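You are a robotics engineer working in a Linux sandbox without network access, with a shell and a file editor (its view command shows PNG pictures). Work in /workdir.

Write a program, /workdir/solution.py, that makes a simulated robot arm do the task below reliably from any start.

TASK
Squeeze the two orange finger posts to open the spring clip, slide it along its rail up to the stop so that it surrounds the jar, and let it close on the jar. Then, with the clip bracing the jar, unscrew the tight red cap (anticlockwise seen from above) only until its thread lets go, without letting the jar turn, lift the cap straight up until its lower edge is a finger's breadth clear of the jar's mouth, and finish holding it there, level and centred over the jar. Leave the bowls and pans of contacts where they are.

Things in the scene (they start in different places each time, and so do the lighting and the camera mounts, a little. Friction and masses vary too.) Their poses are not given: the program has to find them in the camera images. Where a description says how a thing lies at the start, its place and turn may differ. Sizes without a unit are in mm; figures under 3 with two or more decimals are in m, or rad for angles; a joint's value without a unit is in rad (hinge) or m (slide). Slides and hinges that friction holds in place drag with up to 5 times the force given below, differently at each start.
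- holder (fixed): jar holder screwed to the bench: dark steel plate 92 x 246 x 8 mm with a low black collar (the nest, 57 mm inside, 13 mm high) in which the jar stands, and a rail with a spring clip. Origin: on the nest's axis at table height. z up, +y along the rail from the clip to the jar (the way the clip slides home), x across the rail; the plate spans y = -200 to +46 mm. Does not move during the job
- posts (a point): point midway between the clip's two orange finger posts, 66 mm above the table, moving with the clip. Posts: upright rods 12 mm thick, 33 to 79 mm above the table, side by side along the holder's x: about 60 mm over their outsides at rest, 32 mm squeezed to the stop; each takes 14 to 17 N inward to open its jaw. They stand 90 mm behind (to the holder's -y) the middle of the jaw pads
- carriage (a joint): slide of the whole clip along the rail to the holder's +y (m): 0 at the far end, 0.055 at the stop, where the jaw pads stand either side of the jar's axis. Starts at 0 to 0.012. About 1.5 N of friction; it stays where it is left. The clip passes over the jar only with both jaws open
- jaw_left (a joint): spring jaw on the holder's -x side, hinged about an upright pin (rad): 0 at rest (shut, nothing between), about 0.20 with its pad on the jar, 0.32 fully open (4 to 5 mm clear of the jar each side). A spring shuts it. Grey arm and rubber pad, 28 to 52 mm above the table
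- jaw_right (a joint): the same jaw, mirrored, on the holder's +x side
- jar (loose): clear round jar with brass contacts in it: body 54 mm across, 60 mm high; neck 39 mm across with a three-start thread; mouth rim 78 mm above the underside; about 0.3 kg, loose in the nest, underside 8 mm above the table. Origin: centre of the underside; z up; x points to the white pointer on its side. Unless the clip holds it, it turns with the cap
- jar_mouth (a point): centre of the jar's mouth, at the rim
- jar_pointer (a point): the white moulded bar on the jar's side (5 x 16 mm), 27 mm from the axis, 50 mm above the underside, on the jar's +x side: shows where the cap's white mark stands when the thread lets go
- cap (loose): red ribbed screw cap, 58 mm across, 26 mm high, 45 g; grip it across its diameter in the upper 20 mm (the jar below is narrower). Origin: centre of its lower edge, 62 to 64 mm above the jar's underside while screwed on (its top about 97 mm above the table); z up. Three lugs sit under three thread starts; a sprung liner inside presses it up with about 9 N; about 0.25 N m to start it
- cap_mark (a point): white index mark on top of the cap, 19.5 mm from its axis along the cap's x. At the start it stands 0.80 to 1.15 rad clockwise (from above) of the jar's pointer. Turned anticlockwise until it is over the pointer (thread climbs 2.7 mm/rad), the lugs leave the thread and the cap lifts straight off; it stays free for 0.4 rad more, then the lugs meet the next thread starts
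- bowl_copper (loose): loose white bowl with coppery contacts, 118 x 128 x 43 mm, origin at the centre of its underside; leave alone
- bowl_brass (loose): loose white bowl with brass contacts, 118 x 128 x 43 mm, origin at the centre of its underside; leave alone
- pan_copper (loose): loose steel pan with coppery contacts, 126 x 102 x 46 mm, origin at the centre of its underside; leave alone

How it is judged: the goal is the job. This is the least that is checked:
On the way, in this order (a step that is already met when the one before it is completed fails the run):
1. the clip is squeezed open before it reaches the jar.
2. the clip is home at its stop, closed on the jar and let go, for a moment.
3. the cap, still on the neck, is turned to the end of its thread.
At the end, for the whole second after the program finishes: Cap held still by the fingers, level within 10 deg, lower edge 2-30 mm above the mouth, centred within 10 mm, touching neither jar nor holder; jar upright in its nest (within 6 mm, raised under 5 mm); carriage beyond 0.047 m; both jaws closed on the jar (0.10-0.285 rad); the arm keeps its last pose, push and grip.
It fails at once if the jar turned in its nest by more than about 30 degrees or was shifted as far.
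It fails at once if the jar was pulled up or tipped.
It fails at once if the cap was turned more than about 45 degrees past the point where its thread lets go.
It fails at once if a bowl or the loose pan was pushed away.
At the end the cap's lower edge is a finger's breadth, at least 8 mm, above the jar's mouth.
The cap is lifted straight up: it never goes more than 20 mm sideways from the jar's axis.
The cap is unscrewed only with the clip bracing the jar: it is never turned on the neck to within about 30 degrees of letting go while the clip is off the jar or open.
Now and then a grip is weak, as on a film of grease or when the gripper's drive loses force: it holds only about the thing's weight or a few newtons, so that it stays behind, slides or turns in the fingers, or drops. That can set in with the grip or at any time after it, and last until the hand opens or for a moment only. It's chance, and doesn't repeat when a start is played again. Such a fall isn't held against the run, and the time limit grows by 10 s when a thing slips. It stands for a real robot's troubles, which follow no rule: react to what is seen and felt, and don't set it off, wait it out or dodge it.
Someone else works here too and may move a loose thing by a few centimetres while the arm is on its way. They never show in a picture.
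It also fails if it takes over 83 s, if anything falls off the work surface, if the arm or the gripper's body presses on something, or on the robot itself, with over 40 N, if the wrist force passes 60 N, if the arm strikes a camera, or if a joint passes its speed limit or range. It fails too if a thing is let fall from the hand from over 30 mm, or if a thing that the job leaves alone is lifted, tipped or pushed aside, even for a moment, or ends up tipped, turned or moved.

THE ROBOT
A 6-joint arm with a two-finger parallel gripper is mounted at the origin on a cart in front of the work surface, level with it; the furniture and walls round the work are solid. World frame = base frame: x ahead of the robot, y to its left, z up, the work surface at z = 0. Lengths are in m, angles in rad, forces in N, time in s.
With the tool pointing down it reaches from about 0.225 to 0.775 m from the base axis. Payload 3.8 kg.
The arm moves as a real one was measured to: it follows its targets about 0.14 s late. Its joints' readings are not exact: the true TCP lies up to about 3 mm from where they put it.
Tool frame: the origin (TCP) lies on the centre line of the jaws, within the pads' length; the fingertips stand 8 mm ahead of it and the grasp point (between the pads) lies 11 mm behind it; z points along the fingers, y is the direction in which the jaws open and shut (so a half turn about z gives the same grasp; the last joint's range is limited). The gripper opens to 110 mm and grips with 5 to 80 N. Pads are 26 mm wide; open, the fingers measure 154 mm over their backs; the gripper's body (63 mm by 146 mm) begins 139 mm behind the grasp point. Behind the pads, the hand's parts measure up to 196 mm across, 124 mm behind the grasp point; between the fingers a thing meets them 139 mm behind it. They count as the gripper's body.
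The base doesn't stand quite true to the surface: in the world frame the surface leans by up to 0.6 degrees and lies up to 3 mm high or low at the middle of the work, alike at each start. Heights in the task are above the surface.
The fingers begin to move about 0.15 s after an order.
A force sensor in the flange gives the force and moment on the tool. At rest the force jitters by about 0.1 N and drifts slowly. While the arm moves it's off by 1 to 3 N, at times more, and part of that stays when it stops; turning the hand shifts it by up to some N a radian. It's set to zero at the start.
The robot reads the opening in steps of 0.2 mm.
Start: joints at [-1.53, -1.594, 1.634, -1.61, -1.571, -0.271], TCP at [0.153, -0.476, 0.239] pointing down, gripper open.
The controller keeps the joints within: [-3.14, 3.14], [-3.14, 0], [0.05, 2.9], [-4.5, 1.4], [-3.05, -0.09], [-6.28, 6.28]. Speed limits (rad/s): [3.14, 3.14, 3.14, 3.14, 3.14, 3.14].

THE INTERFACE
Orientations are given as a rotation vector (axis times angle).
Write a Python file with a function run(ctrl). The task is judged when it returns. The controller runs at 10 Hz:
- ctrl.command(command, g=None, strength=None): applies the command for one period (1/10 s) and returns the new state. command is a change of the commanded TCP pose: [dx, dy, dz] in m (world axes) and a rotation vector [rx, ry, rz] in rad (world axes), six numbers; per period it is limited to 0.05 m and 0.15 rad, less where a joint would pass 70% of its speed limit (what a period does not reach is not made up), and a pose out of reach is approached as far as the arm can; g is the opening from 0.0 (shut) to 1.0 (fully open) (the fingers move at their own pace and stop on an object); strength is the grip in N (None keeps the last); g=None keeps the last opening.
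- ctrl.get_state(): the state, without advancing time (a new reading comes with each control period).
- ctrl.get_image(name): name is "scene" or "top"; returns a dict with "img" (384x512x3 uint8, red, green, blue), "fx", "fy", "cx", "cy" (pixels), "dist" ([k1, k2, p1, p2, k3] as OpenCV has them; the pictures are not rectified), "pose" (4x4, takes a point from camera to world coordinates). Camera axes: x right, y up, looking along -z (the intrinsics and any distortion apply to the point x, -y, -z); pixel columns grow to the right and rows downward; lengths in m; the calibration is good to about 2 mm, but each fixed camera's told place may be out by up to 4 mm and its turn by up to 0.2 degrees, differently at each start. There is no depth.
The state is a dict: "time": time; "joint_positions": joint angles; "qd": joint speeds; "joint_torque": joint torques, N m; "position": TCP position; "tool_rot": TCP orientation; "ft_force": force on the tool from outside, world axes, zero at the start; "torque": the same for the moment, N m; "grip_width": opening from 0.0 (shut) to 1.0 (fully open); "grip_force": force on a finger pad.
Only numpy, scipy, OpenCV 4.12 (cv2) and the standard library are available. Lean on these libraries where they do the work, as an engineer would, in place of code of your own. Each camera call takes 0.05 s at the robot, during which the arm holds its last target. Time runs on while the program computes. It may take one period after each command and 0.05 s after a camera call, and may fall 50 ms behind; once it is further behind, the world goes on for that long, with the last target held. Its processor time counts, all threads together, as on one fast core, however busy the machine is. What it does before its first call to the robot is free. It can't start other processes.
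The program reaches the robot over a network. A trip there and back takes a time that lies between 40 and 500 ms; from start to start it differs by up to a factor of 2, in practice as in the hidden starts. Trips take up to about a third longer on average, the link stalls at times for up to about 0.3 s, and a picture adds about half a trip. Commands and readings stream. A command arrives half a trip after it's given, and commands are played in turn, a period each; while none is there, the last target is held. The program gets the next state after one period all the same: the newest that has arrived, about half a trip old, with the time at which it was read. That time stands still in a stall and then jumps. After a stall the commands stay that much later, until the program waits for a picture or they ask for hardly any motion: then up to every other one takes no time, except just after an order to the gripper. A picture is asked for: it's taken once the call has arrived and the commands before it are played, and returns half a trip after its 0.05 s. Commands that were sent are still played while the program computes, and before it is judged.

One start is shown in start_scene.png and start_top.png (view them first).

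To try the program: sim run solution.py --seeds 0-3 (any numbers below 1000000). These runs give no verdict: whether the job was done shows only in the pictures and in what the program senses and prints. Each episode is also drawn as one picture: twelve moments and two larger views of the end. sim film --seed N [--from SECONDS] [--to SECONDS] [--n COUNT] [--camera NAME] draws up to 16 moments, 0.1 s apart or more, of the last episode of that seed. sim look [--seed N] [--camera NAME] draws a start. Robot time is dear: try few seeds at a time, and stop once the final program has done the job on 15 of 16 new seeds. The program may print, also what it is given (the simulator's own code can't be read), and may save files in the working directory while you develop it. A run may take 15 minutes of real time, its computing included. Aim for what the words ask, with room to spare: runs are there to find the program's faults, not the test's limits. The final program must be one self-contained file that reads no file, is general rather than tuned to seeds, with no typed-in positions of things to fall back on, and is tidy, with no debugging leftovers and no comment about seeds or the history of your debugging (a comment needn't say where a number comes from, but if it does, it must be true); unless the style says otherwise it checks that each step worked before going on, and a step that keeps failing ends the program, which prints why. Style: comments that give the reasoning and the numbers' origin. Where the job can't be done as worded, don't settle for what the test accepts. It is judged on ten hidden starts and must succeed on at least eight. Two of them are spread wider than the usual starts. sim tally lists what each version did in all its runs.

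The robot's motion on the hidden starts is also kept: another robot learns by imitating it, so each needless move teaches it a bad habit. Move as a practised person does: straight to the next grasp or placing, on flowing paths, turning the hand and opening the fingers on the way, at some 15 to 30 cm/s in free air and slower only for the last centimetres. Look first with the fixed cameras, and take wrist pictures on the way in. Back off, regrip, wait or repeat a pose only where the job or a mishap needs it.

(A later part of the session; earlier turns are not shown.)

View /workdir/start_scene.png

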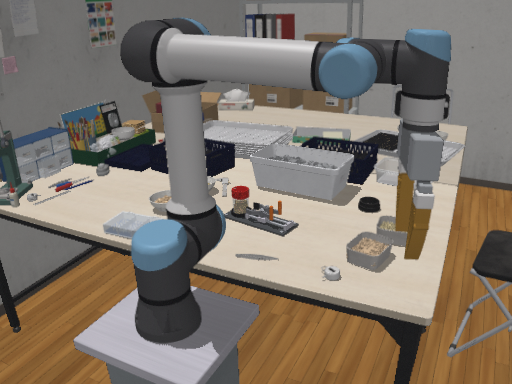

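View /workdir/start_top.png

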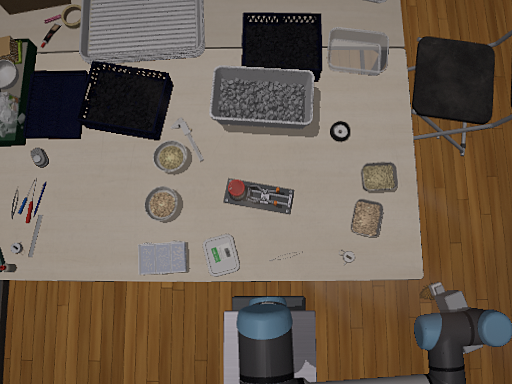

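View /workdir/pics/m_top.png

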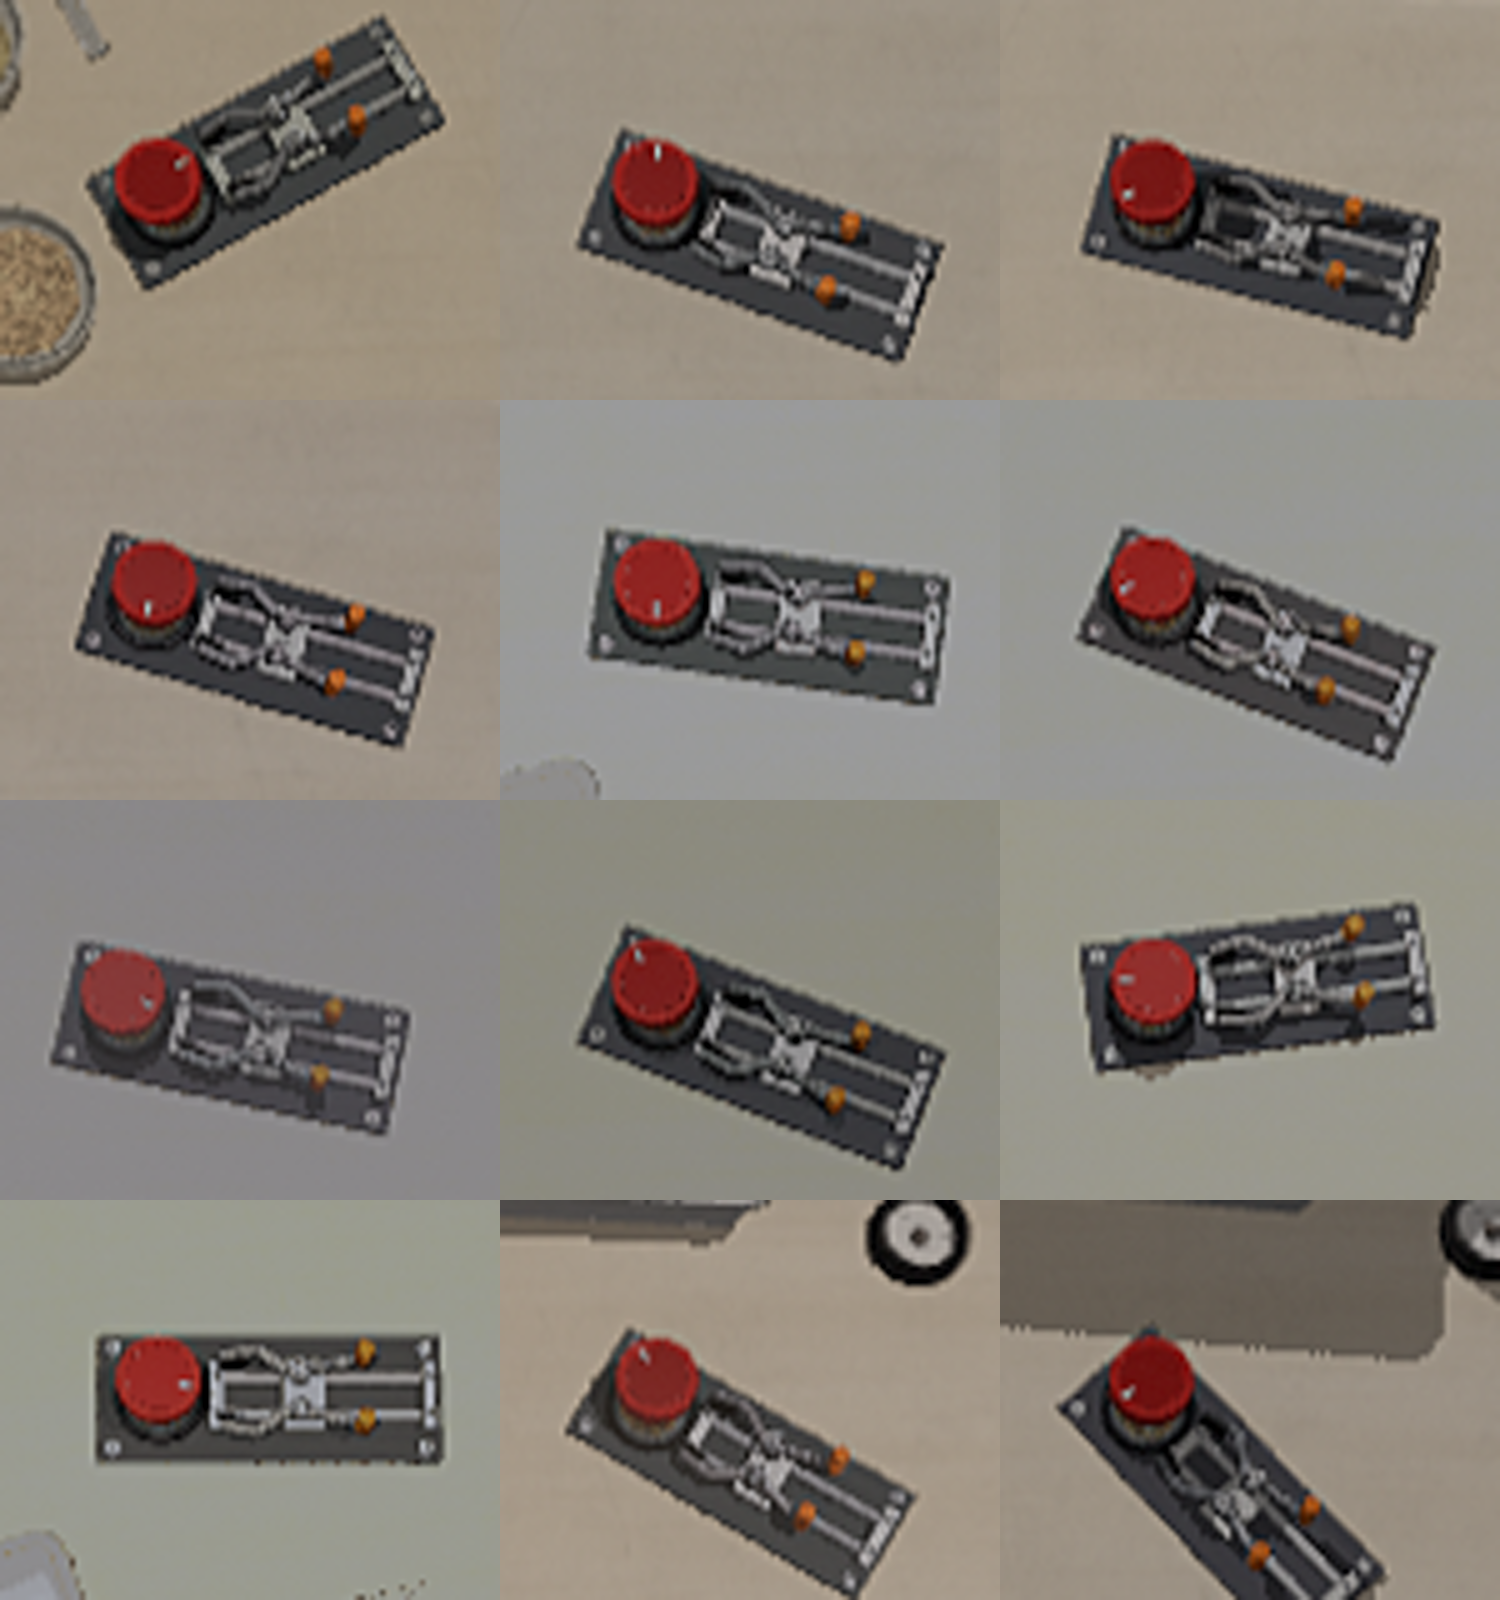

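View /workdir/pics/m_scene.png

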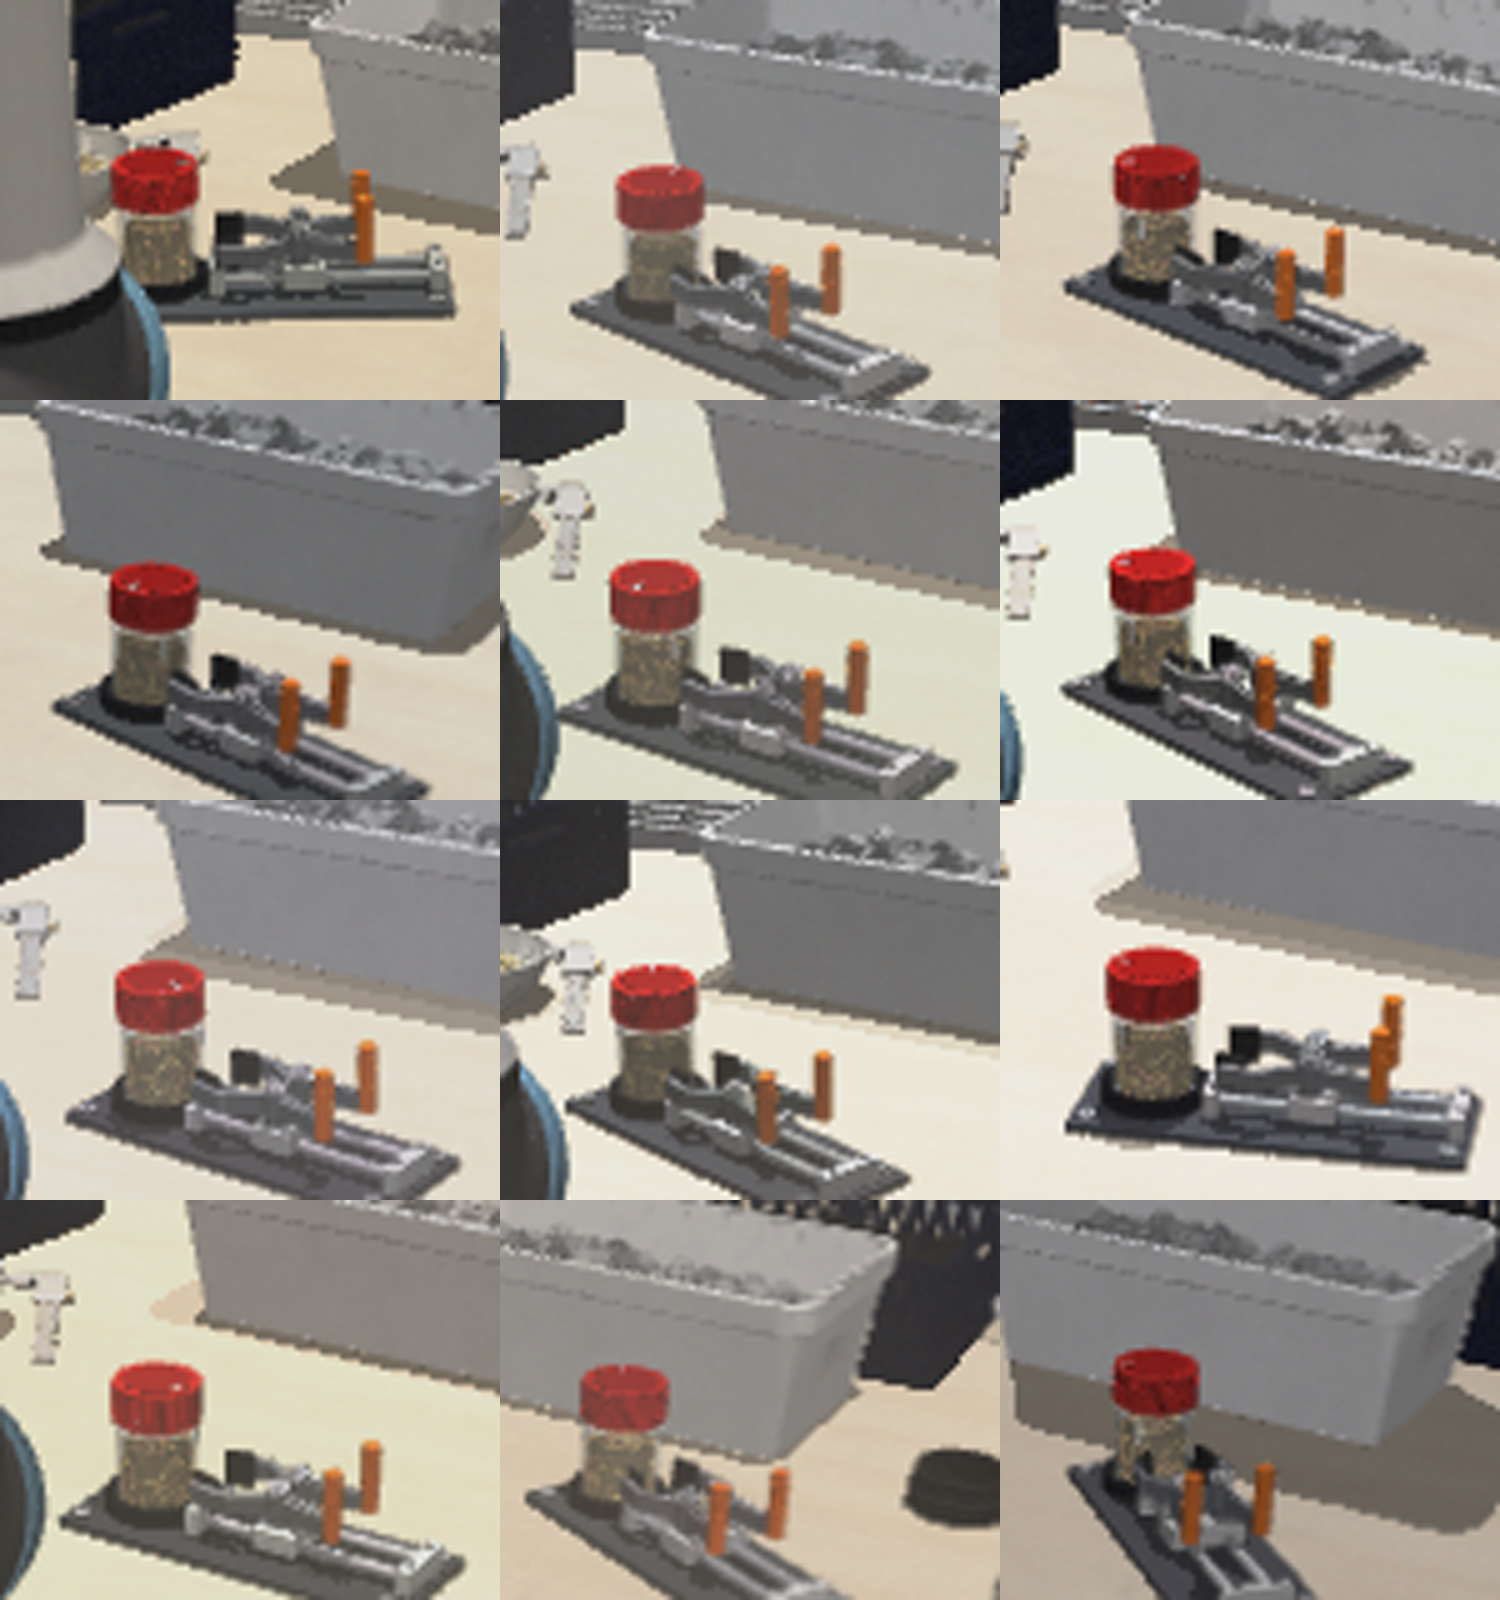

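```bash
cd /workdir; cat > per.py <<'E'
import pickle,glob,cv2,numpy as np
np.set_printoptions(precision=1,suppress=True,linewidth=200)
def K(c): return np.array([[c['fx'],0,c['cx']],[0,c['fy'],c['cy']],[0,0,1.]])
def onplane(c,uv,z):
    n=cv2.undistortPoints(np.array(uv,float).reshape(-1,1,2),K(c),np.array(c['dist'])).reshape(-1,2)
    d=np.c_[n[:,0],-n[:,1],-np.ones(len(n))]@c['pose'][:3,:3].T
    o=c['pose'][:3,3]
    return o+d*((z-o[2])/d[:,2])[:,None]
def proj(c,P):
    q=(np.atleast_2d(P)-c['pose'][:3,3])@c['pose'][:3,:3]*[1,-1,-1]
    return cv2.projectPoints(q,np.zeros(3),np.zeros(3),K(c),np.array(c['dist']))[0].reshape(-1,2)
if __name__=='__main__':
  for f in sorted(glob.glob('data/g_*.pkl')):
    d=pickle.load(open(f,'rb'))
    for n in('top','scene'):
        c=d[n];h=cv2.cvtColor(c['img'],cv2.COLOR_RGB2HSV).astype(int)
        for nm,m,z in(('red',((h[...,0]<6)|(h[...,0]>172))&(h[...,1]>120)&(h[...,2]>50),.084),('org',(h[...,0]>=7)&(h[...,0]<=22)&(h[...,1]>150)&(h[...,2]>70),.06)):
            k,l,st,ce=cv2.connectedComponentsWithStats(m.astype(np.uint8))
            for i in range(1,k):
                P=onplane(c,ce[i],z)[0]
                if st[i,4]>5 and .35<P[0]<.8 and abs(P[1])<.3: print(n,nm,st[i,2:],P*1000,np.median(h[l==i],0))
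    print()
E
python3 per.py
```

```text
top red [ 18  17 245] [580.  199.1  84. ] [  1. 213. 116.]
top org [ 3  5 12] [668.7  88.6  60. ] [ 12.  218.5 151. ]
top org [ 3  6 13] [627.5  64.4  60. ] [ 12. 212. 154.]
scene red [ 18  13 202] [579.6 192.3  84. ] [  1.  199.  139.5]
scene org [ 4 19 58] [640.6  66.3  60. ] [ 12.  195.5 141. ]

top red [ 18  18 236] [617.6  83.4  84. ] [  1. 200. 121.]
top org [ 4  5 18] [593.7 -50.5  60. ] [ 12. 207. 132.]
top org [ 4  6 16] [549.6 -33.6  60. ] [ 12.5 201.  145. ]
scene red [ 17  13 179] [613.4  79.9  84. ] [  2. 136. 127.]

top red [ 17  17 222] [633.1  78.5  84. ] [  1. 212. 119.]
top org [ 4  5 13] [614.7 -61.4  60. ] [ 13. 217. 138.]
top org [ 4  6 16] [569.1 -47.5  60. ] [ 12. 209. 133.]
scene red [ 17  13 192] [624.5  79.5  84. ] [  1.  195.  127.5]
scene org [ 4 13 39] [602.  -60.6  60. ] [ 12. 195. 145.]
scene org [ 4 14 48] [552.9 -49.5  60. ] [ 12.  196.5 143.5]

top red [ 17  18 226] [607.3  -3.3  84. ] [  1.  185.5 128. ]
top org [ 4  5 12] [ 586.9 -143.7   60. ] [ 12.  208.5 166.5]
top org [ 4  5 16] [ 540.5 -128.2   60. ] [ 12. 202. 165.]
scene red [ 18  15 207] [605.1   1.4  84. ] [  1. 192. 104.]
scene org [ 4 13 33] [ 580.2 -139.4   60. ] [ 12. 194. 118.]
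scene org [ 4 14 46] [ 534.8 -125.1   60. ] [ 11.5 194.  117. ]

top red [ 17  17 238] [526.   80.3  84. ] [  1. 196. 144.]
top org [ 4  6 14] [525.2 -60.7  60. ] [ 17.  194.5 137.5]
top org [ 3  5 12] [478.3 -53.2  60. ] [ 16.5 197.  152. ]
scene red [ 18  14 215] [524.4  81.5  84. ] [  2. 151. 132.]
scene org [3 2 6] [510.1 -36.2  60. ] [ 11.5 167.5 190. ]

top red [ 17  18 222] [611.8  92.4  84. ] [  1. 199. 143.]
top org [ 4  6 15] [577.5 -43.9  60. ] [ 14. 202. 115.]
top org [ 4  6 15] [534.5 -25.   60. ] [ 15. 197. 124.]
scene red [ 17  13 196] [608.4  92.   84. ] [  1. 198. 125.]
scene org [ 3 14 32] [574.9 -43.2  60. ] [ 11.  197.  126.5]
scene org [ 4 14 50] [525.2 -26.8  60. ] [ 11.  192.5 121. ]

top red [ 17  17 212] [565.   67.7  84. ] [  0. 149. 135.]
top org [3 4 8] [560.7 -79.2  60. ] [ 14.5 159.  132. ]
top org [2 3 6] [512.8 -70.2  60. ] [ 17.5 157.5 146.5]
scene red [ 18  14 207] [569.8  74.1  84. ] [  1. 152. 148.]
scene org [ 3 13 27] [558.2 -74.5  60. ] [ 10. 155. 157.]
scene org [ 3 14 37] [514.4 -64.3  60. ] [ 10. 155. 158.]

top red [ 18  17 237] [597.8 122.2  84. ] [  1. 196. 120.]
top org [ 3  6 12] [566.1 -18.3  60. ] [ 16.  202.5 131.5]
top org [ 4  5 14] [521.5   0.8  60. ] [ 15.5 204.5 125.5]
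scene red [ 17  13 183] [587.4 116.6  84. ] [  2. 146. 120.]

top red [ 17  17 229] [505.4  10.4  84. ] [  1. 179. 145.]
top org [ 4  5 15] [ 558.4 -126.2   60. ] [ 15. 185. 133.]
top org [ 4  6 14] [ 510.9 -135.8   60. ] [ 15. 181. 122.]
scene red [ 19  15 235] [502.7  14.8  84. ] [  0. 195. 129.]
scene org [ 6 22 78] [ 524.7 -129.    60. ] [ 12. 196. 133.]

top red [ 17  17 233] [505.2  52.   84. ] [  1. 193. 152.]
top org [ 4  5 15] [515.4 -92.1  60. ] [ 17. 200. 146.]
top org [ 4  4 14] [467.8 -88.   60. ] [ 17.5 200.  145.5]
scene red [ 18  14 219] [512.3  56.1  84. ] [  2. 160. 153.]
scene org [ 3 14 29] [521.6 -89.4  60. ] [ 10. 157. 155.]
scene org [ 3 14 36] [475.5 -83.7  60. ] [ 11.  157.5 153. ]

top red [ 17  17 221] [672.4 -61.4  84. ] [  1. 183. 124.]
top org [ 4  5 15] [ 617.2 -189.6   60. ] [ 11. 198. 148.]
top org [ 4  6 16] [ 578.6 -163.6   60. ] [ 11. 191. 144.]
scene red [ 18  13 187] [680.8 -60.3  84. ] [  2. 149. 147.]
scene org [ 3 13 30] [ 620.2 -190.2   60. ] [ 10.  162.  158.5]
scene org [ 4 13 31] [ 581.3 -164.    60. ] [ 10. 160. 161.]

top red [ 17  17 224] [655.3 -19.1  84. ] [  1. 219. 109.]
top org [ 4  5 14] [ 572.9 -129.6   60. ] [ 12.  216.5 133.5]
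top org [ 4  6 16] [538.5 -94.2  60. ] [ 12.  221.  132.5]
scene red [ 17  13 197] [646.3 -20.9  84. ] [  1. 196. 116.]
scene org [ 4 14 43] [ 564.2 -130.5   60. ] [ 12. 197. 132.]
scene org [ 5 15 44] [531.8 -96.3  60. ] [ 12.  196.5 130.5]
```

```bash
cd /workdir; mkdir -p logs; cat > exp1.py <<'E'
import pickle, time, cv2, numpy as np
from scipy.spatial.transform import Rotation as Rot
def K(c): return np.array([[c['fx'],0,c['cx']],[0,c['fy'],c['cy']],[0,0,1.]])
def onplane(c,uv,z):
    n=cv2.undistortPoints(np.array(uv,float).reshape(-1,1,2),K(c),np.array(c['dist'])).reshape(-1,2)
    d=np.c_[n[:,0],-n[:,1],-np.ones(len(n))]@c['pose'][:3,:3].T
    o=c['pose'][:3,3]
    return o+d*((z-o[2])/d[:,2])[:,None]
def blobs(c,nm,z):
    h=cv2.cvtColor(c['img'],cv2.COLOR_RGB2HSV).astype(int)
    m=((h[...,0]<6)|(h[...,0]>172))&(h[...,1]>110)&(h[...,2]>50) if nm=='r' else (h[...,0]>=7)&(h[...,0]<=22)&(h[...,1]>130)&(h[...,2]>70)
    k,l,st,ce=cv2.connectedComponentsWithStats(m.astype(np.uint8));o=[]
    for i in range(1,k):
        P=onplane(c,ce[i],z)[0]
        if st[i,4]>5 and .35<P[0]<.8 and abs(P[1])<.3:o.append((st[i,4],P[:2]))
    return [p for a,p in sorted(o,key=lambda t:-t[0])]
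def mj(u):
    u=np.clip(u,0,1);return u**3*(10-15*u+6*u*u)
def run(ctrl):
    L=[];I=[]
    try: go(ctrl,L,I)
    finally: pickle.dump((L,I),open('/workdir/logs/e_%d.pkl'%time.time_ns(),'wb'))
def go(ctrl,L,I):
    s=ctrl.get_state();top=ctrl.get_image('top')
    cap=blobs(top,'r',.084)[0];ps=[p for p in blobs(top,'o',.06) if .1<np.linalg.norm(p-cap)<.17][:2];mid=np.mean(ps,0)
    ey=(cap-mid)/np.linalg.norm(cap-mid);ex=np.array([ey[1],-ey[0]]);yaw=np.arctan2(ex[1],ex[0])
    Y=Rot.from_rotvec(s['tool_rot']).as_matrix()[:,1]
    q=np.r_[s['position'],np.arctan2(Y[1],Y[0])]
    print(cap,mid,yaw,q)
    tag=['']
    def step(t,g=None,st=None):
        nonlocal q,s
        d=t-q;q=t.copy();s=ctrl.command([*d[:3],0,0,d[3]],g,st);L.append((tag[0],q.copy(),s,ex,ey));return s
    def move(t,T,g=None,st=None):
        a=q.copy();n=int(T*10)
        for i in range(1,n+1):step(a+(np.array(t)-a)*mj(i/n),g,st)
    def wait(T,g=None,st=None):
        for i in range(int(T*10)):step(q,g,st)
    def pic(): I.append((tag[0],s,{n:ctrl.get_image(n) for n in('scene','top')}))
    tag[0]='appr';move([*mid,.13,yaw],3,.8);move([*mid,.064,yaw],1);wait(.8);pic()
    tag[0]='close5';wait(2,0,8)
    tag[0]='close25';wait(1.5,0,25)
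    f=s['ft_force'][:2]@ex;d=np.sign(f)*max(0,s['grip_width']*.11-.032)/2;print('d',d)
    tag[0]='centre';move(q+[*(ex*d),0,0],.5);wait(1);pic()
    tag[0]='probe';move(q+[*(ex*.001),0,0],.3);wait(1);move(q-[*(ex*.001),0,0],.3);wait(1)
    tag[0]='slide';tr=np.linalg.norm(cap-mid)-.09;f0=s['ft_force'][:2]@ey
    move(q+[*(ey*(tr-.006)),0,0],1.5)
    for i in range(20):
        step(q+[*(ey*.0006),0,0])
        if s['ft_force'][:2]@ey-f0<-15:break
    wait(1);pic()
    tag[0]='open';wait(1.5,.7);
    tag[0]='tocap';p=q[:2].copy();move([*p,.125,yaw],.8);pic()
    c=cap+ex*((p-cap)@ex)
    move([*c,.125,yaw-np.pi/2],1.8,.75);move([*c,.085,yaw-np.pi/2],.8);wait(.8);pic()
    tag[0]='cap5';wait(2,0,5)
    f=s['ft_force'][:2]@ey-L[-21][2]['ft_force'][:2]@ey;d=np.sign(f)*max(0,s['grip_width']*.11-.058)/2;print('d',d)
    tag[0]='centre';move(q+[*(ey*d),0,0],.5);wait(1)
    tag[0]='cap40';wait(1,0,40);pic()
    tag[0]='turn'
    for i in range(39):step(q+[0,0,.0027*.03,.03])
    wait(1);pic()
    tag[0]='lift';move(q+[0,0,.03,0],1.5);wait(1);pic()
E
cat > show.py <<'E'
import pickle,glob,sys,numpy as np
from scipy.spatial.transform import Rotation as Rot
f=sorted(glob.glob('logs/e_*.pkl'))[int(sys.argv[1])]
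L,I=pickle.load(open(f,'rb'))
for tag,q,s,ex,ey in L:
    if len(sys.argv)>2 and tag not in sys.argv[2:]:continue
    R=np.array([[*ex,0],[*ey,0],[0,0,1]]);Y=Rot.from_rotvec(s['tool_rot']).as_matrix()[:,1]
    print('%-8s %5.2f cmd %6.1f %6.1f %5.1f %6.3f | p %6.1f %6.1f %5.1f %6.3f | F %5.1f %5.1f %5.1f M %5.2f %5.2f %6.3f | w %5.1f g %4.1f'%(tag,s['time'],*(R@q[:3]*1e3),q[3],*(R@s['position']*1e3),np.arctan2(Y[1],Y[0]),*(R@s['ft_force']),*(R@s['torque']),s['grip_width']*110,s['grip_force']))
E
sim run exp1.py --seeds 2; python3 show.py -1 | tail -n +30 | head -150
```

```bash
cd /workdir; python3 show.py -1 | tail -n +180; ls pics
```

```text
seed 2: ran (44.29 s)
  peaks (forces smoothed over 0.04 s; joint_speed as a share of its limit): {'wrist_N': 37.46, 'joint_speed': 0.52}
  printed:
    [0.63322352 0.07849547] [ 0.59213656 -0.05446045] -0.2997176610651677 [ 0.15340541 -0.47587055  0.2390827   0.31180433]
    d -0.0
    d 0.0
seed 2 drawn, picture: /workdir/pics/film_13_2.png
1 run
appr      3.33 cmd  581.8  122.8 130.0 -0.300 | p  572.4  105.6 133.5 -0.280 | F   0.4  -1.4   0.2 M  0.11 -0.05 -0.024 | w  88.1 g  0.0
appr      3.42 cmd  581.8  122.8 129.4 -0.300 | p  576.7  113.5 131.9 -0.289 | F  -0.3  -1.8   0.1 M  0.11 -0.04 -0.031 | w  88.1 g  0.0
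appr      3.53 cmd  581.8  122.8 126.2 -0.300 | p  579.6  118.9 130.8 -0.295 | F   0.4  -1.1   0.0 M  0.09 -0.04 -0.029 | w  88.1 g  0.0
appr      3.63 cmd  581.8  122.8 119.2 -0.300 | p  581.0  121.4 130.3 -0.298 | F  -0.4  -1.4   0.2 M  0.07 -0.03 -0.031 | w  88.1 g  0.0
appr      3.73 cmd  581.8  122.8 109.0 -0.300 | p  581.6  122.4 130.1 -0.299 | F  -0.9  -1.9   0.4 M  0.04 -0.01 -0.027 | w  88.1 g  0.0
appr      3.79 cmd  581.8  122.8  97.0 -0.300 | p  581.7  122.6 129.9 -0.299 | F  -0.8  -1.7   0.4 M  0.03 -0.02 -0.026 | w  88.1 g  0.0
appr      3.93 cmd  581.8  122.8  85.0 -0.300 | p  581.9  122.7 127.7 -0.300 | F  -0.4  -1.2   1.2 M  0.02  0.01 -0.024 | w  88.1 g  0.0
appr      3.98 cmd  581.8  122.8  74.8 -0.300 | p  581.9  122.8 125.6 -0.300 | F  -0.2  -0.9   0.4 M  0.02  0.01 -0.024 | w  88.1 g  0.0
appr      4.10 cmd  581.8  122.8  67.8 -0.300 | p  582.0  122.8 117.8 -0.300 | F   0.1  -1.9   0.4 M  0.02  0.00 -0.028 | w  88.1 g  0.0
appr      4.21 cmd  581.8  122.8  64.6 -0.300 | p  582.0  122.8 106.9 -0.300 | F  -1.1  -0.7   0.9 M  0.01 -0.00 -0.014 | w  88.1 g  0.0
appr      4.33 cmd  581.8  122.8  64.0 -0.300 | p  581.9  122.8  92.3 -0.300 | F   0.7  -1.0  -0.1 M  0.01  0.00 -0.016 | w  88.1 g  0.0
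appr      4.42 cmd  581.8  122.8  64.0 -0.300 | p  581.9  122.8  82.2 -0.300 | F  -1.5  -1.8  -0.1 M  0.02 -0.01 -0.022 | w  88.1 g  0.0
appr      4.51 cmd  581.8  122.8  64.0 -0.300 | p  581.8  122.7  74.6 -0.300 | F  -1.9  -1.4   0.8 M  0.02 -0.02 -0.023 | w  88.1 g  0.0
appr      4.61 cmd  581.8  122.8  64.0 -0.300 | p  581.7  122.8  68.3 -0.300 | F   0.1  -2.1   0.0 M  0.02 -0.00 -0.028 | w  88.1 g  0.0
appr      4.72 cmd  581.8  122.8  64.0 -0.300 | p  581.7  122.8  65.1 -0.300 | F   0.3  -1.6   0.4 M  0.02 -0.01 -0.025 | w  88.1 g  0.0
appr      4.73 cmd  581.8  122.8  64.0 -0.300 | p  581.7  122.7  64.9 -0.300 | F   0.3  -1.1   0.6 M  0.02 -0.01 -0.017 | w  88.1 g  0.0
appr      4.92 cmd  581.8  122.8  64.0 -0.300 | p  581.8  122.8  64.1 -0.300 | F   0.0  -1.4   0.3 M  0.02  0.00 -0.021 | w  88.1 g  0.0
appr      5.03 cmd  581.8  122.8  64.0 -0.300 | p  581.8  122.8  64.0 -0.300 | F   0.4  -1.5   0.3 M  0.02  0.00 -0.018 | w  88.1 g  0.0
appr      5.12 cmd  581.8  122.8  64.0 -0.300 | p  581.8  122.8  64.0 -0.300 | F   0.0  -1.5   0.2 M  0.02  0.00 -0.014 | w  88.1 g  0.0
close5    6.24 cmd  581.8  122.8  64.0 -0.300 | p  581.8  122.8  64.0 -0.300 | F  -0.1  -1.3   0.3 M  0.02 -0.00 -0.014 | w  88.1 g  0.0
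close5    6.34 cmd  581.8  122.8  64.0 -0.300 | p  581.8  122.8  64.0 -0.300 | F   0.1  -1.3   0.3 M  0.02 -0.00 -0.018 | w  88.1 g  0.0
close5    6.43 cmd  581.8  122.8  64.0 -0.300 | p  581.8  122.8  64.1 -0.300 | F   0.2  -1.4   0.5 M  0.01  0.00 -0.025 | w  88.1 g  0.0
close5    6.52 cmd  581.8  122.8  64.0 -0.300 | p  581.8  122.8  64.0 -0.300 | F  -0.3  -1.3   0.4 M  0.02  0.00 -0.027 | w  88.1 g  0.0
close5    6.67 cmd  581.8  122.8  64.0 -0.300 | p  581.8  122.8  64.0 -0.300 | F   0.0  -1.4   0.3 M  0.02  0.00 -0.026 | w  73.9 g  0.0
close5    6.77 cmd  581.8  122.8  64.0 -0.300 | p  580.7  122.7  63.7 -0.300 | F  -9.7  -1.8   4.5 M -0.39  3.49  0.042 | w  52.8 g  8.0
close5    6.87 cmd  581.8  122.8  64.0 -0.300 | p  580.7  122.7  63.6 -0.300 | F  -9.8  -2.5   4.5 M -0.42  3.43  0.043 | w  52.8 g  8.0
close5    6.97 cmd  581.8  122.8  64.0 -0.300 | p  580.7  122.7  63.7 -0.300 | F  -9.8  -2.4   4.3 M -0.43  3.43  0.046 | w  52.8 g  8.0
close5    7.06 cmd  581.8  122.8  64.0 -0.300 | p  580.7  122.7  63.6 -0.300 | F  -9.7  -2.2   4.4 M -0.41  3.43  0.036 | w  52.8 g  8.0
close5    7.15 cmd  581.8  122.8  64.0 -0.300 | p  580.7  122.7  63.7 -0.300 | F -10.1  -2.2   4.6 M -0.42  3.43  0.038 | w  52.8 g  8.0
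close5    7.26 cmd  581.8  122.8  64.0 -0.300 | p  580.7  122.7  63.7 -0.300 | F  -9.9  -2.4   4.3 M -0.42  3.44  0.037 | w  52.8 g  8.0
close5    7.36 cmd  581.8  122.8  64.0 -0.300 | p  580.7  122.7  63.7 -0.300 | F -10.0  -2.3   4.4 M -0.42  3.43  0.037 | w  52.8 g  8.0
close5    7.45 cmd  581.8  122.8  64.0 -0.300 | p  580.7  122.6  63.7 -0.300 | F -10.0  -2.4   4.3 M -0.42  3.42  0.040 | w  52.8 g  8.0
close5    7.51 cmd  581.8  122.8  64.0 -0.300 | p  580.7  122.7  63.7 -0.300 | F  -9.9  -2.3   4.2 M -0.42  3.43  0.037 | w  52.8 g  8.0
close5    7.61 cmd  581.8  122.8  64.0 -0.300 | p  580.7  122.7  63.6 -0.300 | F  -9.7  -2.0   4.7 M -0.41  3.43  0.036 | w  52.8 g  8.0
close5    7.77 cmd  581.8  122.8  64.0 -0.300 | p  580.7  122.7  63.7 -0.300 | F  -9.9  -2.2   4.3 M -0.43  3.42  0.037 | w  52.8 g  8.0
close5    7.86 cmd  581.8  122.8  64.0 -0.300 | p  580.7  122.7  63.6 -0.300 | F -10.0  -2.4   4.6 M -0.43  3.43  0.046 | w  52.8 g  8.0
close5    7.97 cmd  581.8  122.8  64.0 -0.300 | p  580.7  122.7  63.7 -0.300 | F  -9.8  -2.2   4.5 M -0.43  3.43  0.034 | w  52.8 g  8.0
close5    8.07 cmd  581.8  122.8  64.0 -0.300 | p  580.7  122.7  63.6 -0.300 | F -10.1  -2.1   4.4 M -0.42  3.43  0.041 | w  52.8 g  8.0
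close5    8.14 cmd  581.8  122.8  64.0 -0.300 | p  580.7  122.7  63.7 -0.300 | F -10.0  -2.2   4.5 M -0.43  3.44  0.041 | w  52.8 g  8.0
close25   8.25 cmd  581.8  122.8  64.0 -0.300 | p  580.7  122.7  63.7 -0.299 | F -10.1  -2.3   4.5 M -0.43  3.43  0.044 | w  52.8 g  8.0
close25   8.35 cmd  581.8  122.8  64.0 -0.300 | p  580.7  122.7  63.6 -0.300 | F  -9.8  -2.2   4.7 M -0.43  3.44  0.036 | w  52.8 g  8.0
close25   8.44 cmd  581.8  122.8  64.0 -0.300 | p  580.7  122.7  63.7 -0.300 | F  -9.8  -2.5   4.4 M -0.43  3.43  0.040 | w  52.8 g  8.0
close25   8.54 cmd  581.8  122.8  64.0 -0.300 | p  580.8  122.6  63.7 -0.300 | F  -1.3  -2.6   2.1 M -0.54  0.69 -0.087 | w  40.3 g 18.1
close25   8.66 cmd  581.8  122.8  64.0 -0.300 | p  580.1  122.6  63.5 -0.300 | F -17.3  -4.1   8.4 M -0.79  5.69 -0.212 | w  29.6 g 25.0
close25   8.75 cmd  581.8  122.8  64.0 -0.300 | p  580.1  122.6  63.6 -0.300 | F -17.5  -4.1   8.2 M -0.79  5.67 -0.210 | w  29.6 g 25.0
close25   8.87 cmd  581.8  122.8  64.0 -0.300 | p  580.1  122.6  63.6 -0.300 | F -17.2  -3.9   8.5 M -0.79  5.68 -0.218 | w  29.6 g 25.0
close25   8.95 cmd  581.8  122.8  64.0 -0.300 | p  580.1  122.6  63.6 -0.300 | F -17.2  -4.0   8.1 M -0.79  5.68 -0.218 | w  29.6 g 25.0
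close25   9.03 cmd  581.8  122.8  64.0 -0.300 | p  580.1  122.6  63.5 -0.300 | F -17.4  -4.2   8.2 M -0.78  5.68 -0.214 | w  29.6 g 25.0
close25   9.10 cmd  581.8  122.8  64.0 -0.300 | p  580.1  122.6  63.5 -0.300 | F -17.2  -4.0   8.1 M -0.78  5.68 -0.219 | w  29.6 g 25.0
close25   9.25 cmd  581.8  122.8  64.0 -0.300 | p  580.1  122.6  63.6 -0.300 | F -17.1  -4.2   8.2 M -0.79  5.69 -0.207 | w  29.6 g 25.0
close25   9.34 cmd  581.8  122.8  64.0 -0.300 | p  580.1  122.6  63.6 -0.300 | F -17.3  -4.1   8.2 M -0.79  5.68 -0.222 | w  29.6 g 25.0
close25   9.43 cmd  581.8  122.8  64.0 -0.300 | p  580.1  122.6  63.6 -0.300 | F -17.4  -3.7   8.3 M -0.78  5.68 -0.218 | w  29.6 g 25.0
close25   9.56 cmd  581.8  122.8  64.0 -0.300 | p  580.1  122.6  63.5 -0.300 | F -17.3  -4.3   8.3 M -0.78  5.68 -0.213 | w  29.6 g 25.0
close25   9.62 cmd  581.8  122.8  64.0 -0.300 | p  580.1  122.6  63.6 -0.300 | F -17.3  -4.1   8.1 M -0.79  5.67 -0.219 | w  29.6 g 25.0
centre    9.75 cmd  581.8  122.8  64.0 -0.300 | p  580.1  122.6  63.5 -0.300 | F -17.3  -4.2   8.6 M -0.79  5.67 -0.214 | w  29.6 g 25.0
centre    9.87 cmd  581.8  122.8  64.0 -0.300 | p  580.1  122.6  63.5 -0.300 | F -17.3  -4.1   8.3 M -0.78  5.68 -0.215 | w  29.6 g 25.0
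centre    9.96 cmd  581.8  122.8  64.0 -0.300 | p  580.1  122.6  63.6 -0.300 | F -17.3  -4.2   8.0 M -0.79  5.68 -0.221 | w  29.6 g 25.0
centre   10.07 cmd  581.8  122.8  64.0 -0.300 | p  580.1  122.6  63.5 -0.300 | F -17.3  -4.4   8.1 M -0.79  5.68 -0.215 | w  29.6 g 25.0
centre   10.17 cmd  581.8  122.8  64.0 -0.300 | p  580.1  122.6  63.5 -0.300 | F -17.4  -4.1   8.4 M -0.78  5.69 -0.213 | w  29.6 g 25.0
centre   10.27 cmd  581.8  122.8  64.0 -0.300 | p  580.1  122.6  63.5 -0.300 | F -17.2  -4.2   8.0 M -0.79  5.68 -0.216 | w  29.6 g 25.0
centre   10.37 cmd  581.8  122.8  64.0 -0.300 | p  580.1  122.6  63.6 -0.300 | F -17.4  -4.1   8.3 M -0.78  5.67 -0.216 | w  29.6 g 25.0
centre   10.47 cmd  581.8  122.8  64.0 -0.300 | p  580.1  122.6  63.5 -0.300 | F -17.3  -4.3   8.2 M -0.78  5.68 -0.217 | w  29.6 g 25.0
centre   10.56 cmd  581.8  122.8  64.0 -0.300 | p  580.1  122.6  63.5 -0.300 | F -17.2  -4.0   8.2 M -0.78  5.69 -0.212 | w  29.6 g 25.0
centre   10.61 cmd  581.8  122.8  64.0 -0.300 | p  580.1  122.6  63.6 -0.300 | F -17.2  -4.2   8.2 M -0.78  5.68 -0.215 | w  29.6 g 25.0
centre   10.71 cmd  581.8  122.8  64.0 -0.300 | p  580.1  122.6  63.5 -0.300 | F -17.1  -4.1   8.0 M -0.79  5.68 -0.222 | w  29.6 g 25.0
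centre   10.83 cmd  581.8  122.8  64.0 -0.300 | p  580.1  122.6  63.6 -0.300 | F -17.4  -4.2   8.2 M -0.76  5.68 -0.220 | w  29.6 g 25.0
centre   10.93 cmd  581.8  122.8  64.0 -0.300 | p  580.1  122.6  63.6 -0.300 | F -17.1  -4.4   8.3 M -0.78  5.68 -0.217 | w  29.6 g 25.0
centre   11.06 cmd  581.8  122.8  64.0 -0.300 | p  580.1  122.6  63.5 -0.300 | F -17.3  -4.2   8.1 M -0.78  5.67 -0.212 | w  29.6 g 25.0
centre   11.17 cmd  581.8  122.8  64.0 -0.300 | p  580.1  122.6  63.6 -0.300 | F -17.4  -4.3   8.2 M -0.79  5.68 -0.216 | w  29.6 g 25.0
probe    12.27 cmd  582.0  122.8  64.0 -0.300 | p  580.1  122.6  63.6 -0.300 | F -17.0  -4.2   8.5 M -0.78  5.68 -0.221 | w  29.6 g 25.0
probe    12.30 cmd  582.6  122.8  64.0 -0.300 | p  580.1  122.6  63.5 -0.300 | F -17.3  -4.1   8.3 M -0.79  5.68 -0.217 | w  29.6 g 25.0
probe    12.40 cmd  582.8  122.8  64.0 -0.300 | p  580.1  122.6  63.5 -0.300 | F -17.0  -4.4   8.3 M -0.79  5.68 -0.225 | w  29.6 g 25.0
probe    12.57 cmd  582.8  122.8  64.0 -0.300 | p  580.1  122.6  63.5 -0.300 | F -17.2  -4.2   8.3 M -0.79  5.74 -0.214 | w  29.6 g 25.0
probe    12.68 cmd  582.8  122.8  64.0 -0.300 | p  580.2  122.6  63.5 -0.300 | F -17.8  -4.4   8.7 M -0.77  5.83 -0.207 | w  29.9 g 25.0
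probe    12.77 cmd  582.8  122.8  64.0 -0.300 | p  580.5  122.6  63.5 -0.300 | F -18.3  -3.9   9.0 M -0.72  6.01 -0.176 | w  30.5 g 25.0
probe    12.87 cmd  582.8  122.8  64.0 -0.300 | p  580.8  122.7  63.5 -0.300 | F -19.3  -3.8   9.8 M -0.70  6.15 -0.163 | w  31.0 g 25.0
probe    12.97 cmd  582.8  122.8  64.0 -0.300 | p  580.9  122.6  63.5 -0.300 | F -19.1  -4.1   9.7 M -0.70  6.22 -0.151 | w  31.2 g 25.0
probe    12.99 cmd  582.8  122.8  64.0 -0.300 | p  580.9  122.7  63.5 -0.300 | F -19.1  -4.2   9.6 M -0.70  6.22 -0.146 | w  31.2 g 25.0
probe    13.14 cmd  582.8  122.8  64.0 -0.300 | p  581.0  122.6  63.6 -0.300 | F -19.2  -4.0   9.4 M -0.69  6.24 -0.154 | w  31.2 g 25.0
probe    13.25 cmd  582.8  122.8  64.0 -0.300 | p  580.9  122.7  63.5 -0.300 | F -19.5  -4.0   9.8 M -0.70  6.24 -0.147 | w  31.2 g 25.0
probe    13.37 cmd  582.8  122.8  64.0 -0.300 | p  580.9  122.7  63.5 -0.300 | F -19.4  -4.1   9.4 M -0.70  6.24 -0.150 | w  31.2 g 25.0
probe    13.47 cmd  582.8  122.8  64.0 -0.300 | p  580.9  122.7  63.5 -0.300 | F -19.5  -4.1   9.3 M -0.69  6.23 -0.149 | w  31.2 g 25.0
probe    13.55 cmd  582.6  122.8  64.0 -0.300 | p  581.0  122.6  63.6 -0.300 | F -19.2  -4.2   9.2 M -0.70  6.24 -0.155 | w  31.2 g 25.0
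probe    13.65 cmd  582.0  122.8  64.0 -0.300 | p  580.9  122.7  63.5 -0.300 | F -19.3  -4.0   9.5 M -0.70  6.23 -0.148 | w  31.2 g 25.0
probe    13.73 cmd  581.8  122.8  64.0 -0.300 | p  580.9  122.6  63.6 -0.300 | F -19.2  -3.8   9.7 M -0.70  6.24 -0.154 | w  31.2 g 25.0
probe    13.88 cmd  581.8  122.8  64.0 -0.300 | p  580.9  122.7  63.5 -0.300 | F -19.3  -4.0   9.4 M -0.69  6.22 -0.154 | w  31.2 g 25.0
probe    13.97 cmd  581.8  122.8  64.0 -0.300 | p  580.8  122.7  63.5 -0.300 | F -18.8  -4.1   8.9 M -0.70  6.11 -0.161 | w  31.0 g 25.0
probe    14.05 cmd  581.8  122.8  64.0 -0.300 | p  580.6  122.6  63.5 -0.300 | F -18.1  -3.8   8.9 M -0.74  5.97 -0.172 | w  30.7 g 25.0
probe    14.17 cmd  581.8  122.8  64.0 -0.300 | p  580.3  122.6  63.5 -0.300 | F -17.3  -4.0   8.5 M -0.80  5.76 -0.193 | w  30.1 g 25.0
probe    14.28 cmd  581.8  122.8  64.0 -0.300 | p  580.1  122.6  63.5 -0.300 | F -17.3  -4.0   8.0 M -0.79  5.70 -0.208 | w  29.6 g 25.0
probe    14.33 cmd  581.8  122.8  64.0 -0.300 | p  580.1  122.6  63.6 -0.300 | F -17.5  -3.6   8.4 M -0.79  5.69 -0.206 | w  29.6 g 25.0
probe    14.38 cmd  581.8  122.8  64.0 -0.300 | p  580.1  122.6  63.6 -0.300 | F -17.3  -3.8   8.3 M -0.79  5.68 -0.214 | w  29.6 g 25.0
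probe    14.57 cmd  581.8  122.8  64.0 -0.300 | p  580.1  122.6  63.5 -0.300 | F -17.2  -3.9   8.3 M -0.80  5.67 -0.210 | w  29.6 g 25.0
probe    14.68 cmd  581.8  122.8  64.0 -0.300 | p  580.1  122.6  63.6 -0.300 | F -17.4  -3.7   7.9 M -0.79  5.68 -0.202 | w  29.6 g 25.0
probe    14.72 cmd  581.8  122.8  64.0 -0.300 | p  580.1  122.6  63.6 -0.300 | F -17.0  -3.7   8.1 M -0.79  5.68 -0.208 | w  29.6 g 25.0
slide    14.83 cmd  581.8  122.9  64.0 -0.300 | p  580.1  122.6  63.5 -0.300 | F -17.3  -3.8   8.2 M -0.80  5.69 -0.204 | w  29.6 g 25.0
slide    14.97 cmd  581.8  123.6  64.0 -0.300 | p  580.1  122.6  63.6 -0.300 | F -17.2  -4.1   8.2 M -0.80  5.68 -0.204 | w  29.6 g 25.0
slide    15.07 cmd  581.8  125.3  64.0 -0.300 | p  580.1  122.6  63.6 -0.300 | F -17.5  -3.7   8.4 M -0.80  5.68 -0.205 | w  29.6 g 25.0
slide    15.14 cmd  581.8  128.1  64.0 -0.300 | p  580.1  122.6  63.6 -0.300 | F -17.0  -3.6   8.2 M -0.79  5.67 -0.204 | w  29.6 g 25.0
slide    15.23 cmd  581.8  131.9  64.0 -0.300 | p  580.1  122.6  63.5 -0.300 | F -17.2  -3.9   8.3 M -0.80  5.69 -0.212 | w  29.6 g 25.0
slide    15.33 cmd  581.8  136.5  64.0 -0.300 | p  580.1  122.8  63.6 -0.300 | F -17.7  -3.6   8.4 M -0.81  5.69 -0.204 | w  29.6 g 25.0
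slide    15.47 cmd  581.8  141.7  64.0 -0.300 | p  580.1  124.1  63.6 -0.300 | F -18.1  -4.3   9.5 M -0.87  5.70 -0.192 | w  29.6 g 25.0
slide    15.57 cmd  581.8  147.1  64.0 -0.300 | p  580.1  126.2  63.5 -0.300 | F -18.6  -4.3   8.5 M -0.89  5.72 -0.207 | w  29.6 g 25.0
slide    15.68 cmd  581.8  152.3  64.0 -0.300 | p  580.0  129.2  63.5 -0.300 | F -17.3  -4.0   7.9 M -0.89  5.73 -0.207 | w  29.6 g 25.0
slide    15.77 cmd  581.8  156.9  64.0 -0.300 | p  580.1  132.8  63.5 -0.300 | F -17.9  -3.3   8.5 M -0.92  5.74 -0.196 | w  29.6 g 25.0
slide    15.86 cmd  581.8  160.7  64.0 -0.300 | p  580.0  137.1  63.5 -0.300 | F -17.9  -4.4   8.3 M -0.92  5.74 -0.210 | w  29.6 g 25.0
slide    15.97 cmd  581.8  163.5  64.0 -0.300 | p  580.0  142.7  63.5 -0.300 | F -17.1  -5.0   7.6 M -0.91  5.76 -0.203 | w  29.9 g 25.0
slide    16.07 cmd  581.8  165.1  64.0 -0.300 | p  580.0  147.9  63.4 -0.300 | F -18.0  -4.1   6.9 M -0.89  5.77 -0.209 | w  29.9 g 25.0
slide    16.17 cmd  581.8  165.8  64.0 -0.300 | p  580.0  152.9  63.4 -0.300 | F -17.9  -4.5   6.6 M -0.86  5.78 -0.212 | w  29.9 g 25.0
slide    16.26 cmd  581.8  166.0  64.0 -0.300 | p  579.9  157.0  63.4 -0.300 | F -18.0  -4.5   5.9 M -0.85  5.78 -0.213 | w  29.9 g 25.0
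slide    16.36 cmd  581.8  166.6  64.0 -0.300 | p  579.9  160.6  63.3 -0.300 | F -17.6  -4.1   6.6 M -0.83  5.75 -0.205 | w  29.9 g 25.0
slide    16.48 cmd  581.8  167.2  64.0 -0.300 | p  579.9  163.5  63.4 -0.300 | F -17.1  -4.2   6.1 M -0.79  5.71 -0.205 | w  29.9 g 25.0
slide    16.57 cmd  581.8  167.8  64.0 -0.300 | p  579.9  164.9  63.4 -0.300 | F -17.9  -4.1   6.7 M -0.78  5.70 -0.212 | w  29.9 g 25.0
slide    16.66 cmd  581.8  168.4  64.0 -0.300 | p  579.9  165.5  63.4 -0.300 | F -17.6  -3.8   6.3 M -0.79  5.72 -0.213 | w  29.9 g 25.0
slide    16.77 cmd  581.8  169.0  64.0 -0.300 | p  579.9  166.0  63.3 -0.300 | F -18.1  -4.7   5.9 M -0.81  5.73 -0.215 | w  29.9 g 25.0
slide    16.79 cmd  581.8  169.6  64.0 -0.300 | p  579.9  166.1  63.3 -0.300 | F -17.8  -4.8   6.0 M -0.80  5.74 -0.217 | w  29.9 g 25.0
slide    16.96 cmd  581.8  170.2  64.0 -0.300 | p  579.9  167.1  63.3 -0.300 | F -18.0  -4.4   6.3 M -0.81  5.74 -0.211 | w  29.9 g 25.0
slide    17.04 cmd  581.8  170.8  64.0 -0.300 | p  579.9  167.6  63.4 -0.300 | F -17.8  -4.7   5.8 M -0.81  5.75 -0.217 | w  29.9 g 25.0
slide    17.13 cmd  581.8  171.4  64.0 -0.300 | p  579.9  168.1  63.3 -0.300 | F -17.9  -4.4   5.7 M -0.81  5.75 -0.215 | w  29.9 g 25.0
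slide    17.26 cmd  581.8  172.0  64.0 -0.300 | p  579.9  168.5  63.3 -0.300 | F -18.1  -4.3   6.0 M -0.81  5.75 -0.216 | w  29.9 g 25.0
slide    17.38 cmd  581.8  172.6  64.0 -0.300 | p  579.9  169.2  63.3 -0.300 | F -18.4  -3.9   6.3 M -0.84  5.76 -0.211 | w  29.9 g 25.0
slide    17.46 cmd  581.8  173.2  64.0 -0.300 | p  579.9  169.4  63.3 -0.300 | F -17.8  -7.5   6.0 M -1.89  5.73 -0.184 | w  30.1 g 25.0
slide    17.57 cmd  581.8  173.8  64.0 -0.300 | p  580.0  169.6  63.4 -0.300 | F -17.7 -10.7   6.5 M -2.96  5.75 -0.151 | w  30.1 g 25.0
slide    17.68 cmd  581.8  174.4  64.0 -0.300 | p  580.1  169.8  63.4 -0.300 | F -17.7 -13.5   6.9 M -3.85  5.75 -0.115 | w  30.3 g 25.0
slide    17.72 cmd  581.8  175.0  64.0 -0.300 | p  580.1  169.8  63.4 -0.300 | F -17.6 -14.8   7.2 M -4.25  5.75 -0.091 | w  30.3 g 25.0
slide    17.78 cmd  581.8  175.6  64.0 -0.300 | p  580.1  170.0  63.4 -0.301 | F -18.0 -16.7   7.6 M -4.87  5.75 -0.071 | w  30.5 g 25.0
slide    17.98 cmd  581.8  176.2  64.0 -0.300 | p  580.3  170.4  63.5 -0.301 | F -17.7 -22.1   8.6 M -6.63  5.74 -0.009 | w  30.7 g 25.0
slide    18.07 cmd  581.8  176.2  64.0 -0.300 | p  580.3  170.5  63.5 -0.301 | F -17.3 -24.7   8.9 M -7.47  5.70  0.016 | w  31.0 g 25.0
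slide    18.17 cmd  581.8  176.2  64.0 -0.300 | p  580.4  170.8  63.5 -0.301 | F -17.2 -27.0   9.3 M -8.37  5.71  0.053 | w  31.2 g 25.0
slide    18.23 cmd  581.8  176.2  64.0 -0.300 | p  580.4  170.8  63.5 -0.302 | F -17.1 -28.7   9.8 M -8.98  5.66  0.071 | w  31.4 g 25.0
slide    18.35 cmd  581.8  176.2  64.0 -0.300 | p  580.5  171.2  63.5 -0.302 | F -16.9 -30.8   9.3 M -9.68  5.55  0.071 | w  31.4 g 25.0
slide    18.46 cmd  581.8  176.2  64.0 -0.300 | p  580.6  171.5  63.5 -0.302 | F -16.9 -32.9   9.4 M -10.40  5.46  0.061 | w  31.6 g 25.0
slide    18.57 cmd  581.8  176.2  64.0 -0.300 | p  580.6  171.5  63.5 -0.302 | F -17.1 -33.7   9.2 M -10.67  5.45  0.072 | w  31.8 g 25.0
slide    18.62 cmd  581.8  176.2  64.0 -0.300 | p  580.6  171.6  63.5 -0.302 | F -16.8 -33.9   9.3 M -10.69  5.45  0.077 | w  31.8 g 25.0
slide    18.73 cmd  581.8  176.2  64.0 -0.300 | p  580.6  171.6  63.5 -0.302 | F -17.1 -33.7   9.4 M -10.71  5.44  0.076 | w  31.8 g 25.0
slide    18.78 cmd  581.8  176.2  64.0 -0.300 | p  580.6  171.5  63.5 -0.302 | F -17.0 -33.8   9.3 M -10.71  5.45  0.082 | w  31.8 g 25.0
slide    18.96 cmd  581.8  176.2  64.0 -0.300 | p  580.6  171.6  63.6 -0.302 | F -17.1 -33.7   9.3 M -10.71  5.45  0.086 | w  31.8 g 25.0
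open     20.20 cmd  581.8  176.2  64.0 -0.300 | p  580.6  171.6  63.6 -0.302 | F -17.2 -33.8   9.2 M -10.71  5.46  0.076 | w  31.8 g 25.0
open     20.32 cmd  581.8  176.2  64.0 -0.300 | p  580.6  171.6  63.6 -0.302 | F -17.2 -33.6   9.3 M -10.71  5.45  0.082 | w  31.8 g 25.0
open     20.43 cmd  581.8  176.2  64.0 -0.300 | p  580.6  171.6  63.6 -0.302 | F -17.2 -33.6   9.5 M -10.71  5.46  0.077 | w  31.8 g 25.0
open     20.50 cmd  581.8  176.2  64.0 -0.300 | p  580.6  171.6  63.5 -0.302 | F -17.1 -33.8   9.1 M -10.70  5.44  0.078 | w  31.8 g 25.0
open     20.63 cmd  581.8  176.2  64.0 -0.300 | p  581.0  172.4  63.6 -0.302 | F -12.8 -15.6   2.8 M -4.86  4.14  0.138 | w  38.8 g  9.0
open     20.74 cmd  581.8  176.2  64.0 -0.300 | p  581.8  175.9  64.0 -0.300 | F  -0.9  -1.8   0.2 M  0.06 -0.01 -0.035 | w  70.2 g  0.0
open     20.85 cmd  581.8  176.2  64.0 -0.300 | p  581.8  176.1  64.1 -0.300 | F  -0.7  -2.0  -0.1 M  0.02  0.00 -0.035 | w  76.3 g  0.0
open     20.91 cmd  581.8  176.2  64.0 -0.300 | p  581.8  176.1  64.0 -0.300 | F  -0.8  -2.1  -0.0 M  0.03  0.01 -0.030 | w  76.7 g  0.0
open     21.03 cmd  581.8  176.2  64.0 -0.300 | p  581.8  176.1  64.0 -0.300 | F  -0.7  -1.8  -0.4 M  0.02 -0.00 -0.037 | w  77.0 g  0.0
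open     21.14 cmd  581.8  176.2  64.0 -0.300 | p  581.8  176.1  64.0 -0.300 | F  -0.7  -1.6  -0.4 M  0.03 -0.00 -0.031 | w  77.0 g  0.0
open     21.24 cmd  581.8  176.2  64.0 -0.300 | p  581.8  176.2  64.0 -0.300 | F  -0.8  -1.8  -0.1 M  0.03 -0.01 -0.029 | w  77.0 g  0.0
open     21.33 cmd  581.8  176.2  64.0 -0.300 | p  581.8  176.1  64.0 -0.300 | F  -0.9  -1.9   0.1 M  0.02  0.00 -0.026 | w  77.0 g  0.0
open     21.41 cmd  581.8  176.2  64.0 -0.300 | p  581.8  176.1  64.0 -0.300 | F  -0.7  -2.1  -0.2 M  0.02 -0.00 -0.033 | w  77.0 g  0.0
```

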